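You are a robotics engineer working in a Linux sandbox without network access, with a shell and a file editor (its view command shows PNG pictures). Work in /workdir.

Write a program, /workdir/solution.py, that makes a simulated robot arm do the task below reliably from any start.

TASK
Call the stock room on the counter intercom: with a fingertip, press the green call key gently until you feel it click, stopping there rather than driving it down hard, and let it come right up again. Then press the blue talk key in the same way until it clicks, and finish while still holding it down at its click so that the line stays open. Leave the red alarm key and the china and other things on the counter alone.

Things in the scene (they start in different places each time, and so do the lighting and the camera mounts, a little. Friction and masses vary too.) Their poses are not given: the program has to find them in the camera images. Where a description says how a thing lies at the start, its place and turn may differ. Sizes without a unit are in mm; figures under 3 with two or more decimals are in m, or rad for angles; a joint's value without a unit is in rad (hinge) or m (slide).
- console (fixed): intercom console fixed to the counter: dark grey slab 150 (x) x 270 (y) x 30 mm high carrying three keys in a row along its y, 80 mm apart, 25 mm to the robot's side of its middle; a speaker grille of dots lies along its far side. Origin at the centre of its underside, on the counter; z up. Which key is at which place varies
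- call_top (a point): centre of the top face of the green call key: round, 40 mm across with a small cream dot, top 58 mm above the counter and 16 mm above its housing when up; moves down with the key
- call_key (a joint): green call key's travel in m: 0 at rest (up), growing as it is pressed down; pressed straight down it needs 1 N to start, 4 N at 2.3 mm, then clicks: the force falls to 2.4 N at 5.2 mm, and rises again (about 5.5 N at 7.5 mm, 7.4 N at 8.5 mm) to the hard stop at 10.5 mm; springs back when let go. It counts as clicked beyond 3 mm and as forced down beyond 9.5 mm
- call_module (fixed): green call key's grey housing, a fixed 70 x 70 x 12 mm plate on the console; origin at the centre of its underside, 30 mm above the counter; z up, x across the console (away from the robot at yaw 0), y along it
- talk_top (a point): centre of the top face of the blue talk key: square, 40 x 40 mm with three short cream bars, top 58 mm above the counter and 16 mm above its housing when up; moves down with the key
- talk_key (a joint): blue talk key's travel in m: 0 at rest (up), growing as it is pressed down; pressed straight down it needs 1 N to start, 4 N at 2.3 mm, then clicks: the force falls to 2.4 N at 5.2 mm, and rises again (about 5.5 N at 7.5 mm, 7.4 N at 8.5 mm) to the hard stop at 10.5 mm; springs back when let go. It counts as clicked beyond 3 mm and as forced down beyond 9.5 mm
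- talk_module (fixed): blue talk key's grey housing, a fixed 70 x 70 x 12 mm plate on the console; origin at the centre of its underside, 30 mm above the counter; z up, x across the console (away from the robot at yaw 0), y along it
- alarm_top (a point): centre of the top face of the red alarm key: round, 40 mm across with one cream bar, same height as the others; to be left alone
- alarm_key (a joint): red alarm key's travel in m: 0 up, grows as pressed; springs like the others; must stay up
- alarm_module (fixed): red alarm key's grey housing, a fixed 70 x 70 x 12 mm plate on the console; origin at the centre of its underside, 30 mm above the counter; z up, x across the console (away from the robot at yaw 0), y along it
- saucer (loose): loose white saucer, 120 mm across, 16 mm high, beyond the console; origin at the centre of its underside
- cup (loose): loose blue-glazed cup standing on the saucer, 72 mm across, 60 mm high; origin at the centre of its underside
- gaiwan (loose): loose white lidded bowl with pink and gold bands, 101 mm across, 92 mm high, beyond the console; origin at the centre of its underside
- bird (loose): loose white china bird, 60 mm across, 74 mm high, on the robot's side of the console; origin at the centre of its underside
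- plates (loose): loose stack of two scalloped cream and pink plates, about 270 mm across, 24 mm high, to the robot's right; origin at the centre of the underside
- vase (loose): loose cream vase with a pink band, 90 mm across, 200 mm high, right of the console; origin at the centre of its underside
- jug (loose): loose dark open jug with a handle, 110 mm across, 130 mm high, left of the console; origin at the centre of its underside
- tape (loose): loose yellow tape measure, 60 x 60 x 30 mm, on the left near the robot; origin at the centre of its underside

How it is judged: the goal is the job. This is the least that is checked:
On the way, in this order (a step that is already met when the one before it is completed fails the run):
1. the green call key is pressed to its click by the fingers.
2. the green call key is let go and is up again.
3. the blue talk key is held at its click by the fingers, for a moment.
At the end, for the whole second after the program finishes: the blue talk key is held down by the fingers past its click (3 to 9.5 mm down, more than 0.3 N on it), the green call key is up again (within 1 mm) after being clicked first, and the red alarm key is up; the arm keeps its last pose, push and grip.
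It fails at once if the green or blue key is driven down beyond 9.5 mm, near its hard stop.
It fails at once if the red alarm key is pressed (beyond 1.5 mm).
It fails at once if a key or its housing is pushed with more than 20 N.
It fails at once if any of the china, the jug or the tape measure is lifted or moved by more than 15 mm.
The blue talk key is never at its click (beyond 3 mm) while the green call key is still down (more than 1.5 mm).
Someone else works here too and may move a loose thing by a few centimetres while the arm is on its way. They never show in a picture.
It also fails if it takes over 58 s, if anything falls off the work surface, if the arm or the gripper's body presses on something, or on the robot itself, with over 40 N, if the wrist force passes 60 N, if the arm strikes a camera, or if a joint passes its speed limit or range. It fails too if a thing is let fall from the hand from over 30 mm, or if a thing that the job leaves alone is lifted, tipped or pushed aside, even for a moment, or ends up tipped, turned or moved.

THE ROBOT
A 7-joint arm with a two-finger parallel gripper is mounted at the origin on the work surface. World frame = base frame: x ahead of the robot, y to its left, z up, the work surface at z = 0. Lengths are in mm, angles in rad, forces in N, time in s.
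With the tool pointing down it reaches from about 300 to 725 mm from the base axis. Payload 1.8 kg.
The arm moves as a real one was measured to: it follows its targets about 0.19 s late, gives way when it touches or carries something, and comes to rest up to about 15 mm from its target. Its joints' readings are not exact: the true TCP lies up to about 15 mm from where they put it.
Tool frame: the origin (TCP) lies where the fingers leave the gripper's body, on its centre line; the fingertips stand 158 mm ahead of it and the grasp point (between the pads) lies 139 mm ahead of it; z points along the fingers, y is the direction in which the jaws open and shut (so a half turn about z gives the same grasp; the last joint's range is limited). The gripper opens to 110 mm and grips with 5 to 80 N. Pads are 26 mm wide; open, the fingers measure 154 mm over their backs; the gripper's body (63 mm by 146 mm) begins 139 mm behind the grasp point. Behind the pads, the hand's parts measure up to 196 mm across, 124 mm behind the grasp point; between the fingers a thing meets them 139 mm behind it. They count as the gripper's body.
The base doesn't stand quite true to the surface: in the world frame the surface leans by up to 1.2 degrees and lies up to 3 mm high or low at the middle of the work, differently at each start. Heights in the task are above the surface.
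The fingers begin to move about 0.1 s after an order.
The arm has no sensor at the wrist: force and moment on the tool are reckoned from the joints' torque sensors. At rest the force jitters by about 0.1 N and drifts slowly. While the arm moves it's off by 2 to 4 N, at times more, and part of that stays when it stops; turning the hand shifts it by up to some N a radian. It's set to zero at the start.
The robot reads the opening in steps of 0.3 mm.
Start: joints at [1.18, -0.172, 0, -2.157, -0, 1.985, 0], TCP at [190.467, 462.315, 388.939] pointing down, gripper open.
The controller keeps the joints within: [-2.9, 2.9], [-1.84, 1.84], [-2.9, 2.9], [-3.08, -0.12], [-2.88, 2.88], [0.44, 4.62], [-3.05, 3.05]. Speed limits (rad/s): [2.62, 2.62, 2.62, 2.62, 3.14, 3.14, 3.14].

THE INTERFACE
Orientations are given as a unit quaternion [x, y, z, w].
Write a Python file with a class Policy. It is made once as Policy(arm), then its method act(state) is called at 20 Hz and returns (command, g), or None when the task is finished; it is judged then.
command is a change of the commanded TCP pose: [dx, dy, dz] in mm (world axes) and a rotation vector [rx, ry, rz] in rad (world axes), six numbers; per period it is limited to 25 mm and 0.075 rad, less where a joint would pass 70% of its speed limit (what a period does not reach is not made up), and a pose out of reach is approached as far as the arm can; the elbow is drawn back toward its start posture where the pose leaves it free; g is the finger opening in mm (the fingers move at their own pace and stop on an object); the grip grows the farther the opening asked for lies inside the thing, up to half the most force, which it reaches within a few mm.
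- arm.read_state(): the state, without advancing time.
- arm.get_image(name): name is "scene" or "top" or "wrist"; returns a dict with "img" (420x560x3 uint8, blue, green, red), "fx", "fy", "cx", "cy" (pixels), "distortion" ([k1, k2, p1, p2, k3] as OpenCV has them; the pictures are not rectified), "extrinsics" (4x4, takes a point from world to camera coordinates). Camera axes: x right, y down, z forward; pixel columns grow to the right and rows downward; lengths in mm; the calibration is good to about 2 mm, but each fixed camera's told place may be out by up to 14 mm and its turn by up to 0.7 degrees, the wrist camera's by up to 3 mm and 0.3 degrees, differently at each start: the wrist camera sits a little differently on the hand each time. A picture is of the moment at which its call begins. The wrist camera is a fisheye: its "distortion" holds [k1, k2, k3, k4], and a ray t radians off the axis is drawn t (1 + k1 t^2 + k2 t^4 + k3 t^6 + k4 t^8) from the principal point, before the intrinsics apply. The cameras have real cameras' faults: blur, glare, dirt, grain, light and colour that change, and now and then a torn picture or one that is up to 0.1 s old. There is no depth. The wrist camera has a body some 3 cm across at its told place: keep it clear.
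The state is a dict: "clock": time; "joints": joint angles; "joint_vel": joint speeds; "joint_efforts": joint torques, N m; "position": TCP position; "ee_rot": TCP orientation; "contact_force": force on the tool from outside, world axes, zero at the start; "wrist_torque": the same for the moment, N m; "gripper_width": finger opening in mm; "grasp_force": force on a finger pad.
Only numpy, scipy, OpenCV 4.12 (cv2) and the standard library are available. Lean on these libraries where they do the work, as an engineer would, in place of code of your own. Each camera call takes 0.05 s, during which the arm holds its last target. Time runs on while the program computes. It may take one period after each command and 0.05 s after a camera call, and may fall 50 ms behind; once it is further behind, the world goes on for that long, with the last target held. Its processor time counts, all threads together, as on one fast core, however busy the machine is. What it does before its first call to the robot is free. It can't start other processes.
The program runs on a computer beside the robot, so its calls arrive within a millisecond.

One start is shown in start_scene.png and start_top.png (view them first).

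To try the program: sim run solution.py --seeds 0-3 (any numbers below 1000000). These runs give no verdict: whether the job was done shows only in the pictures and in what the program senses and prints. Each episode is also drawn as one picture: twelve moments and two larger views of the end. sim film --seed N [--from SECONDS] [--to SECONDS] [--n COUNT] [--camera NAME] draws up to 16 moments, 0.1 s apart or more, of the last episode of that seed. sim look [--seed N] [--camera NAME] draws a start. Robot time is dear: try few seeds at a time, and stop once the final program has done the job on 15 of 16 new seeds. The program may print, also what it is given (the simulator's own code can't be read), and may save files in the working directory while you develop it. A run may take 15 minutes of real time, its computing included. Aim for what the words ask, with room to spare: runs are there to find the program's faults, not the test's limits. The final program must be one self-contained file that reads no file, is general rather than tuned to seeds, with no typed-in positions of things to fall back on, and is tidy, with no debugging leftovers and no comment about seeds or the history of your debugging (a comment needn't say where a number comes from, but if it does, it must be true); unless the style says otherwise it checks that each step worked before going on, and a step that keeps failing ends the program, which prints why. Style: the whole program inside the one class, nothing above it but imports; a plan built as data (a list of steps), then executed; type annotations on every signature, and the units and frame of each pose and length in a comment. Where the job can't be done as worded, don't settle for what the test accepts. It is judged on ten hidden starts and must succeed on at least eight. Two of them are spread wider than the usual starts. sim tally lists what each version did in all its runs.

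View /workdir/start_scene.png

View /workdir/start_top.png

```bash
cd /workdir; ls -la; sim --help; sim run --help; sim look --help; sim film --help; python3 -V; nproc
```

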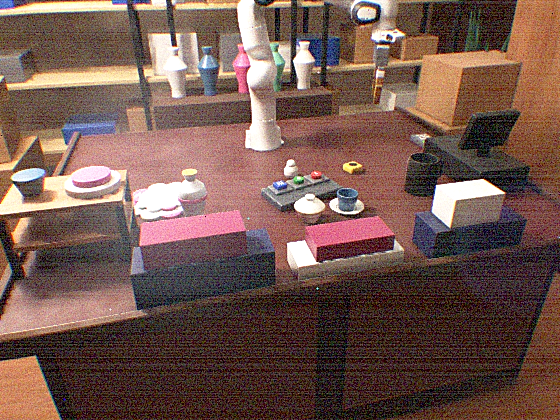

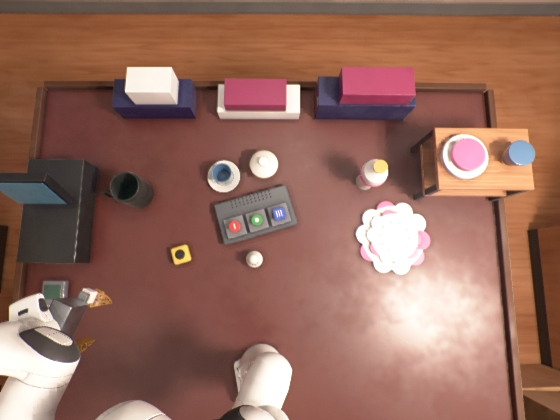

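```text
total 848
drwxr-xr-x  3 agent agent   4096 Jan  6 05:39 .
drwxr-xr-x 23 root  root    4096 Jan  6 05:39 ..
drwxr-xr-x  2 agent agent   4096 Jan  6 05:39 pics
-rw-r--r--  1 agent agent 581941 Jan  1  1970 start_scene.png
-rw-r--r--  1 agent agent 270102 Jan  1  1970 start_top.png
usage: sim [-h] {run,look,film,tally} ...

positional arguments:
  {run,look,film,tally}

options:
  -h, --help            show this help message and exit
usage: sim run [-h] [--seeds SEEDS] [--film] program

positional arguments:
  program

options:
  -h, --help     show this help message and exit
  --seeds SEEDS
  --film
usage: sim look [-h] [--seed SEED] [--camera CAMERA]

options:
  -h, --help       show this help message and exit
  --seed SEED
  --camera CAMERA
usage: sim film [-h] [--seed SEED] [--from START] [--to STOP] [--n N]
                [--camera CAMERA]

options:
  -h, --help       show this help message and exit
  --seed SEED
  --from START
  --to STOP
  --n N
  --camera CAMERA
Python 3.13.15
4
```

```bash
cd /workdir; for s in 1 2 3; do sim look --seed $s --camera top; done; sim look --seed 1 --camera wrist; ls pics; sim tally
```

```text
picture: /workdir/pics/look_1.png
picture: /workdir/pics/look_2.png
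picture: /workdir/pics/look_3.png
picture: /workdir/pics/look_4.png
look_1.png
look_2.png
look_3.png
look_4.png
no runs yet
```

```bash
cd /workdir; python3 -c "
import cv2,numpy as np
I=[cv2.imread(f'pics/look_{i}.png') for i in (1,2,3,4)]
print([i.shape for i in I])
cv2.imwrite('m.png',np.vstack([np.hstack(I[:2]),np.hstack(I[2:])]))"
```

View /workdir/m.png

```text
[(420, 560, 3), (420, 560, 3), (420, 560, 3), (420, 560, 3)]
```

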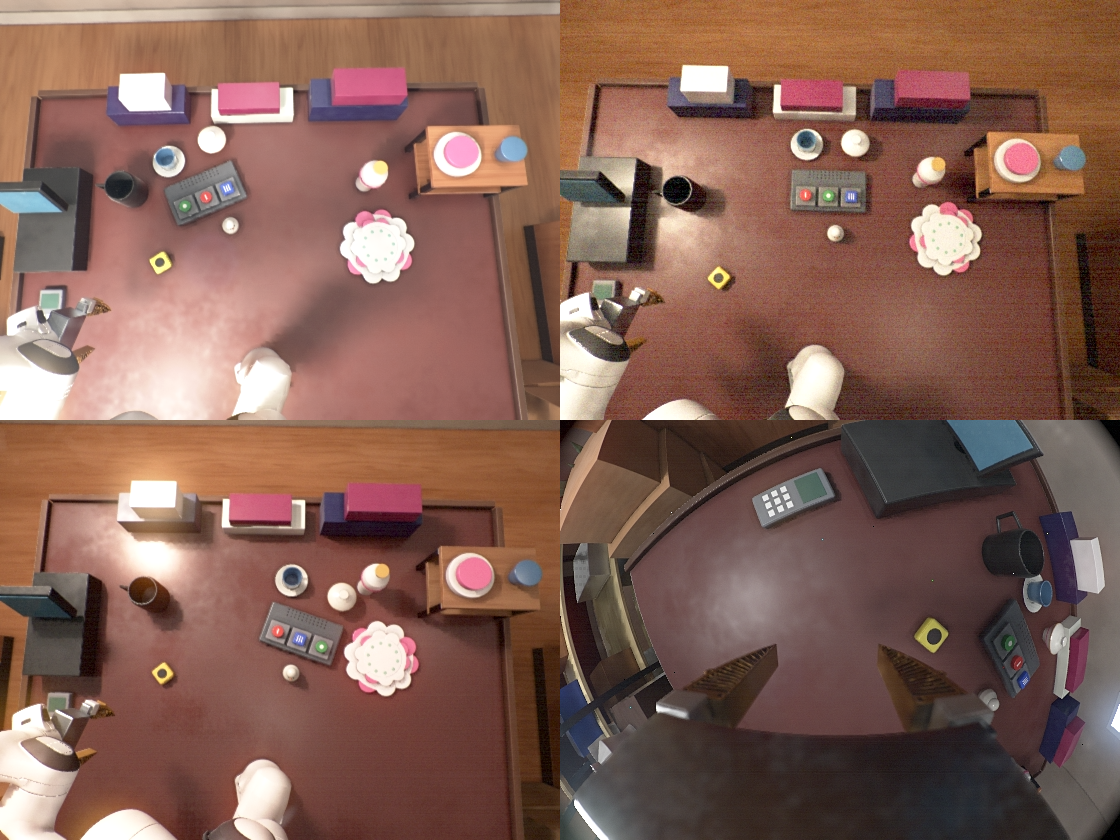

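```bash
cd /workdir; mkdir -p d; cat > ex1.py <<'E'
import numpy as np, pickle, cv2
from scipy.spatial.transform import Rotation as R
class Policy:
    def __init__(s,arm):
        s.arm=arm; s.log=[]; s.im=[]; s.gen=s.run()
        st=arm.read_state(); s.p=np.array(st['position']); s.r=R.from_quat(st['ee_rot']); s.g=0
        print(st)
    def snap(s,n):
        d=s.arm.get_image(n); s.im.append((n,d,s.arm.read_state()))
    def move(s,p,r,T):
        p0=s.p.copy(); r0=s.r; rv=(r*r0.inv()).as_rotvec(); n=int(T*20); u0=0
        for i in range(1,n+1):
            t=i/n; u=t**3*(10-15*t+6*t*t)
            s.p=p0+(p-p0)*u
            yield np.r_[(p-p0)*(u-u0),rv*(u-u0)]; u0=u
        s.r=r
    def wait(s,T):
        for i in range(int(T*20)): yield np.zeros(6)
    def run(s):
        for n in('top','scene','wrist'): s.snap(n)
        r=R.from_rotvec([0,0,-1.18])*s.r
        yield from s.move(np.array([480,0,390.]),r,3)
        yield from s.wait(1.5); s.snap('wrist'); s.snap('top'); s.snap('scene')
        yield from s.move(np.array([480,0,290.]),r,1.5)
        yield from s.wait(1.5); s.snap('wrist')
        for i in range(100):
            s.p[2]-=.2; yield np.array([0,0,-.2,0,0,0])
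        yield from s.wait(1.5); s.snap('wrist')
        for i in range(50):
            s.p[2]+=.4; yield np.array([0,0,.4,0,0,0])
        yield from s.wait(1.5)
        pickle.dump((s.log,s.im),open('d/ex1.pk','wb'))
    def act(s,st):
        s.log.append((st,s.p.copy()))
        c=next(s.gen,None)
        return None if c is None else (c,s.g)
E
sim run ex1.py --seeds 2; python3 -c "
import pickle,numpy as np,cv2
np.set_printoptions(precision=3,suppress=True,linewidth=150)
from scipy.spatial.transform import Rotation as R
log,im=pickle.load(open('d/ex1.pk','rb'))
for n,d,st in im:
  print(n,{k:v for k,v in d.items() if k not in('img','extrinsics')}); T=np.linalg.inv(d['extrinsics'])
  if n=='wrist':
    H=np.eye(4);H[:3,:3]=R.from_quat(st['ee_rot']).as_matrix();H[:3,3]=st['position'];print(H);T=np.linalg.inv(H)@T
  print(T)
for st,p in log[::4]: print(round(st['clock'],2),p,np.array(st['position'])-p,np.array(st['contact_force']),st['gripper_width'])
I=[d['img'] for n,d,s in im]
cv2.imwrite('m.png',np.vstack([np.hstack(I[3:5]),np.hstack(I[6:8])]))
"; python3 -c "import matplotlib"
```

View /workdir/m.png

```text
seed 2: ran (19.7 s)
  peaks (forces smoothed over 0.04 s; joint_speed as a share of its limit): {'wrist_N': 0.73, 'joint_speed': 0.2}
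  printed:
    {'clock': 0.0, 'joints': array([ 1.18000581e+00, -1.71131202e-01,  3.18633190e-06, -2.15651671e+00,
           -2.96226344e-06,  1.98495996e+00,  8.84397513e-07]), 'joint_vel': array([ 0.00052621,  0.00100604,  0.0007925 , -0.00072492,  0.00052959,
            0.00011579,  0.00027304]), 'joint_efforts': array([ -0.06175546, -27.4119422 ,  -0.2527234 ,  25.01641543,
             0.74022538,   2.57710593,   0.04773133]), 'position': array([190.49684413, 462.39732827, 388.72639304]), 'ee_rot': array([ 8.30938085e-01,  5.56364856e-01, -1.75894699e-04,  1.19730680e-04]), 'contact_force': array([0., 0., 0.]), 'wrist_torque': array([ 0.00052242,  0.00272552, -0.00148442]), 'grasp_force': 0.0, 'gripper_width': 110.432}
seed 2 drawn, picture: /workdir/pics/film_1_2.png
1 run
top {'fx': 344.45250000000004, 'fy': 343.56, 'cx': 272.12375, 'cy': 211.46875, 'distortion': array([-0.051,  0.054, -0.   ,  0.001, -0.017])}
[[   0.013   -0.987    0.161  347.866]
 [  -1.      -0.015   -0.009  -38.929]
 [   0.011   -0.161   -0.987 1245.468]
 [   0.       0.       0.       1.   ]]
scene {'fx': 419.3, 'fy': 419.3, 'cx': 281.16249999999997, 'cy': 184.29999999999998, 'distortion': array([ 0.16, -0.22,  0.  ,  0.  ,  0.  ])}
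[[   0.266    0.435   -0.86  1828.693]
 [   0.964   -0.121    0.237 -403.135]
 [  -0.001   -0.892   -0.452  733.527]
 [   0.       0.       0.       1.   ]]
wrist {'fx': 216.56599999999997, 'fy': 216.65349999999998, 'cx': 279.0905, 'cy': 212.50300000000001, 'distortion': array([-0.02, -0.  , -0.  , -0.  ])}
[[  0.381   0.925  -0.    190.502]
 [  0.925  -0.381  -0.    462.393]
 [ -0.      0.     -1.    388.726]
 [  0.      0.      0.      1.   ]]
[[  0.     -0.974  -0.225  74.91 ]
 [  1.      0.     -0.001  11.767]
 [  0.001  -0.225   0.974 -63.113]
 [  0.      0.      0.      1.   ]]
wrist {'fx': 216.56599999999997, 'fy': 216.65349999999998, 'cx': 279.0905, 'cy': 212.50300000000001, 'distortion': array([-0.02, -0.  , -0.  , -0.  ])}
[[  1.     -0.012  -0.011 474.037]
 [ -0.012  -1.     -0.016  -1.159]
 [ -0.011   0.016  -1.    387.657]
 [  0.      0.      0.      1.   ]]
[[  0.     -0.974  -0.225  74.915]
 [  1.      0.     -0.001  11.761]
 [  0.001  -0.225   0.974 -63.121]
 [  0.      0.      0.      1.   ]]
top {'fx': 344.45250000000004, 'fy': 343.56, 'cx': 272.12375, 'cy': 211.46875, 'distortion': array([-0.051,  0.054, -0.   ,  0.001, -0.017])}
[[   0.013   -0.987    0.161  347.866]
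 [  -1.      -0.015   -0.009  -38.929]
 [   0.011   -0.161   -0.987 1245.468]
 [   0.       0.       0.       1.   ]]
scene {'fx': 419.3, 'fy': 419.3, 'cx': 281.16249999999997, 'cy': 184.29999999999998, 'distortion': array([ 0.16, -0.22,  0.  ,  0.  ,  0.  ])}
[[   0.266    0.435   -0.86  1828.693]
 [   0.964   -0.121    0.237 -403.135]
 [  -0.001   -0.892   -0.452  733.527]
 [   0.       0.       0.       1.   ]]
wrist {'fx': 216.56599999999997, 'fy': 216.65349999999998, 'cx': 279.0905, 'cy': 212.50300000000001, 'distortion': array([-0.02, -0.  , -0.  , -0.  ])}
[[  1.     -0.011  -0.015 479.64 ]
 [ -0.011  -1.     -0.018  -1.099]
 [ -0.015   0.018  -1.    290.526]
 [  0.      0.      0.      1.   ]]
[[  0.     -0.974  -0.225  74.912]
 [  1.      0.     -0.001  11.765]
 [  0.001  -0.225   0.974 -63.11 ]
 [  0.      0.      0.      1.   ]]
wrist {'fx': 216.56599999999997, 'fy': 216.65349999999998, 'cx': 279.0905, 'cy': 212.50300000000001, 'distortion': array([-0.02, -0.  , -0.  , -0.  ])}
[[  1.     -0.01   -0.015 479.538]
 [ -0.01   -1.     -0.017  -1.031]
 [ -0.015   0.017  -1.    271.489]
 [  0.      0.      0.      1.   ]]
[[  0.     -0.974  -0.225  74.909]
 [  1.      0.     -0.001  11.767]
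 [  0.001  -0.225   0.974 -63.112]
 [  0.      0.      0.      1.   ]]
0.0 [190.497 462.397 388.726] [0. 0. 0.] [0. 0. 0.] 110.432
0.35 [191.271 461.161 388.73 ] [-0.77   1.235 -0.002] [ 0.062 -0.122 -0.059] 84.592
0.55 [196.06  453.512 388.751] [-5.04   8.606 -0.126] [-0.567  0.1    0.363] 8.432
0.75 [207.265 435.615 388.8  ] [-9.862 22.071 -2.296] [-0.394  1.156 -0.011] 0.544
0.95 [225.778 406.046 388.882] [-13.935  36.251  -4.488] [-1.277  1.234  0.064] 0.544
1.15 [251.257 365.351 388.994] [-17.975  48.22   -4.11 ] [-1.64  -0.513  1.137] 0.544
1.35 [282.397 315.614 389.131] [-20.379  56.193  -3.148] [-1.091  1.132  0.039] 0.544
1.55 [317.208 260.013 389.284] [-21.839  59.206  -2.47 ] [-0.709 -0.458 -0.137] 0.544
1.75 [353.289 202.384 389.443] [-22.754  57.806  -1.959] [-1.687 -0.876 -1.38 ] 0.544
1.95 [388.1   146.783 389.596] [-23.225  52.881  -1.635] [-1.048  0.616 -0.769] 0.544
2.15 [419.24   97.046 389.733] [-27.006  43.973  -3.55 ] [-1.693 -0.898 -0.224] 0.544
2.35 [444.719  56.352 389.845] [-29.982  34.137  -2.139] [-1.904 -0.612  0.419] 0.544
2.55 [463.232  26.782 389.926] [-26.682  24.09   -0.739] [-1.967 -0.143 -1.662] 0.544
2.75 [474.437   8.885 389.976] [-19.734  13.371  -1.267] [-0.28  -0.455  0.925] 0.544
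2.95 [479.226   1.237 389.997] [-12.517   3.656  -2.267] [-1.647 -0.547 -1.096] 0.544
3.15 [480.   0. 390.] [-7.328 -2.502 -2.829] [-1.132 -1.265 -0.553] 0.544
3.35 [480.   0. 390.] [-5.713 -2.477 -2.757] [-1.23  -1.754 -0.133] 0.544
3.55 [480.   0. 390.] [-5.676 -1.555 -2.534] [-0.963 -2.303 -0.042] 0.544
3.75 [480.   0. 390.] [-5.758 -1.491 -2.342] [-1.04  -2.244  0.177] 0.544
3.95 [480.   0. 390.] [-5.816 -1.415 -2.303] [-0.936 -2.153  0.44 ] 0.544
4.15 [480.   0. 390.] [-5.86  -1.24  -2.315] [-0.71  -2.341  0.531] 0.544
4.35 [480.   0. 390.] [-5.9   -1.112 -2.327] [-0.533 -2.318  0.657] 0.544
4.55 [480.   0. 390.] [-5.936 -1.128 -2.333] [-0.262 -2.206  0.832] 0.544
4.9 [480.      0.    389.733] [-5.977 -1.227 -2.124] [-0.193 -2.094  0.914] 0.544
5.1 [480.      0.    384.208] [-5.852 -1.2    3.137] [-0.091 -2.198  1.094] 0.544
5.3 [480.      0.    369.012] [-3.75  -1.212 15.19 ] [-0.948 -1.803  2.327] 0.544
5.5 [480.      0.    346.232] [-1.085 -1.152 24.305] [-1.622 -1.67   2.853] 0.544
5.7 [480.      0.    321.744] [-0.387 -1.052 24.869] [-1.02  -1.623  2.545] 0.544
5.9 [480.      0.    302.187] [-0.513 -0.996 19.089] [-2.166 -0.952  1.997] 0.544
6.1 [480.      0.    291.922] [-0.765 -1.     9.685] [-1.377 -0.313  0.884] 0.544
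6.3 [480.   0. 290.] [-0.747 -1.056  1.618] [-0.116 -1.855  0.749] 0.544
6.5 [480.   0. 290.] [-0.479 -1.1    0.192] [-0.784 -1.93   0.769] 0.544
6.7 [480.   0. 290.] [-0.364 -1.119  0.302] [-0.786 -1.901  0.813] 0.544
6.9 [480.   0. 290.] [-0.359 -1.106  0.357] [-0.809 -1.774  0.746] 0.544
7.1 [480.   0. 290.] [-0.36  -1.106  0.4  ] [-0.958 -1.815  0.75 ] 0.544
7.3 [480.   0. 290.] [-0.357 -1.102  0.443] [-0.877 -1.786  0.76 ] 0.544
7.5 [480.   0. 290.] [-0.36  -1.097  0.476] [-0.997 -1.779  0.836] 0.544
7.7 [480.   0. 290.] [-0.359 -1.097  0.508] [-0.936 -1.604  0.69 ] 0.544
7.95 [480.    0.  289.6] [-0.357 -1.098  0.941] [-1.003 -1.694  0.748] 0.544
8.15 [480.    0.  288.8] [-0.331 -1.098  1.765] [-0.849 -1.703  0.738] 0.544
8.35 [480.   0. 288.] [-0.418 -1.084  2.277] [-0.981 -1.716  0.85 ] 0.544
8.55 [480.    0.  287.2] [-0.596 -1.074  2.405] [-0.786 -1.916  0.652] 0.544
8.75 [480.    0.  286.4] [-0.63  -1.075  2.378] [-0.774 -2.086  0.633] 0.544
8.95 [480.    0.  285.6] [-0.616 -1.069  2.35 ] [-0.348 -2.012  0.601] 0.544
9.15 [480.    0.  284.8] [-0.601 -1.068  2.345] [-0.409 -2.211  0.73 ] 0.544
9.35 [480.   0. 284.] [-0.594 -1.067  2.348] [-0.428 -2.14   0.811] 0.544
9.55 [480.    0.  283.2] [-0.591 -1.06   2.345] [-0.892 -2.343  1.05 ] 0.544
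9.75 [480.    0.  282.4] [-0.583 -1.061  2.347] [-0.832 -2.26   1.475] 0.544
9.95 [480.    0.  281.6] [-0.578 -1.059  2.344] [-0.986 -2.122  0.911] 0.544
10.15 [480.    0.  280.8] [-0.57  -1.057  2.345] [-0.899 -2.416  0.797] 0.544
10.35 [480.   0. 280.] [-0.566 -1.056  2.341] [-0.934 -2.346  0.676] 0.544
10.55 [480.    0.  279.2] [-0.557 -1.049  2.344] [-0.965 -2.463  0.697] 0.544
10.75 [480.    0.  278.4] [-0.553 -1.052  2.346] [-0.675 -2.428  0.557] 0.544
10.95 [480.    0.  277.6] [-0.548 -1.047  2.342] [-0.656 -2.759  0.58 ] 0.544
11.15 [480.    0.  276.8] [-0.541 -1.04   2.345] [-0.558 -2.715  0.509] 0.544
11.35 [480.   0. 276.] [-0.534 -1.041  2.348] [-0.59  -2.809  1.029] 0.544
11.55 [480.    0.  275.2] [-0.532 -1.038  2.343] [-0.859 -2.863  1.083] 0.544
11.75 [480.    0.  274.4] [-0.527 -1.04   2.342] [-0.578 -2.927  1.015] 0.544
11.95 [480.    0.  273.6] [-0.518 -1.032  2.349] [-0.503 -2.932  1.362] 0.544
12.15 [480.    0.  272.8] [-0.512 -1.03   2.35 ] [-0.366 -2.718  1.197] 0.544
12.35 [480.   0. 272.] [-0.507 -1.031  2.347] [-0.037 -2.983  1.096] 0.544
12.55 [480.    0.  271.2] [-0.501 -1.028  2.346] [-0.237 -3.068  1.008] 0.544
12.75 [480.    0.  270.4] [-0.495 -1.027  2.351] [-0.335 -3.014  1.1  ] 0.544
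12.95 [480.   0. 270.] [-0.494 -1.028  1.951] [-0.428 -3.252  1.274] 0.544
13.15 [480.   0. 270.] [-0.485 -1.031  1.496] [-0.479 -3.097  1.194] 0.544
13.35 [480.   0. 270.] [-0.466 -1.029  1.485] [-0.65  -3.223  1.113] 0.544
13.55 [480.   0. 270.] [-0.462 -1.033  1.487] [-0.578 -3.211  1.097] 0.544
13.75 [480.   0. 270.] [-0.463 -1.031  1.487] [-0.635 -3.042  1.359] 0.544
13.95 [480.   0. 270.] [-0.463 -1.03   1.486] [-0.605 -3.159  1.123] 0.544
14.15 [480.   0. 270.] [-0.463 -1.026  1.489] [-0.587 -3.125  1.16 ] 0.544
14.35 [480.   0. 270.] [-0.462 -1.031  1.489] [-0.617 -3.147  1.228] 0.544
14.6 [480.    0.  271.6] [-0.463 -1.031 -0.111] [-0.475 -3.134  1.122] 0.544
14.8 [480.    0.  273.2] [-0.463 -1.037 -1.713] [-0.591 -3.125  1.092] 0.544
15.0 [480.    0.  274.8] [-0.462 -1.047 -3.31 ] [-0.493 -2.969  1.171] 0.544
15.2 [480.    0.  276.4] [-0.464 -1.046 -4.913] [-0.577 -3.024  1.133] 0.544
15.4 [480.   0. 278.] [-0.464 -1.051 -6.513] [-0.616 -2.997  1.276] 0.544
15.6 [480.    0.  279.6] [-0.439 -1.056 -7.93 ] [-0.808 -2.951  1.022] 0.544
15.8 [480.    0.  281.2] [-0.226 -1.064 -8.401] [-1.086 -2.716  0.147] 0.544
16.0 [480.    0.  282.8] [ 0.163 -1.062 -8.425] [-1.608 -2.322  0.063] 0.544
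16.2 [480.    0.  284.4] [ 0.54  -1.065 -8.576] [-1.502 -2.063 -0.008] 0.544
16.4 [480.   0. 286.] [ 0.937 -1.068 -8.792] [-1.298 -2.224 -0.785] 0.544
16.6 [480.    0.  287.6] [ 1.346 -1.074 -9.004] [-1.525 -1.885 -0.704] 0.544
16.8 [480.    0.  289.2] [ 1.738 -1.072 -9.194] [-1.495 -2.27  -1.048] 0.544
17.0 [480.   0. 290.] [ 1.824 -1.082 -8.511] [-1.351 -2.563 -1.381] 0.544
17.2 [480.   0. 290.] [ 1.82  -1.078 -7.558] [-1.378 -2.338 -1.541] 0.544
17.4 [480.   0. 290.] [ 1.781 -1.076 -7.516] [-1.535 -2.297 -1.644] 0.544
17.6 [480.   0. 290.] [ 1.774 -1.073 -7.523] [-1.36  -2.38  -1.601] 0.544
17.8 [480.   0. 290.] [ 1.775 -1.075 -7.524] [-1.314 -2.401 -1.62 ] 0.544
18.0 [480.   0. 290.] [ 1.774 -1.075 -7.521] [-1.331 -2.361 -1.635] 0.544
18.2 [480.   0. 290.] [ 1.774 -1.074 -7.522] [-1.483 -2.33  -1.57 ] 0.544
18.4 [480.   0. 290.] [ 1.773 -1.075 -7.522] [-1.325 -2.245 -1.645] 0.544
Traceback (most recent call last):
  File "<string>", line 1, in <module>
    import matplotlib
ModuleNotFoundError: No module named 'matplotlib'
```

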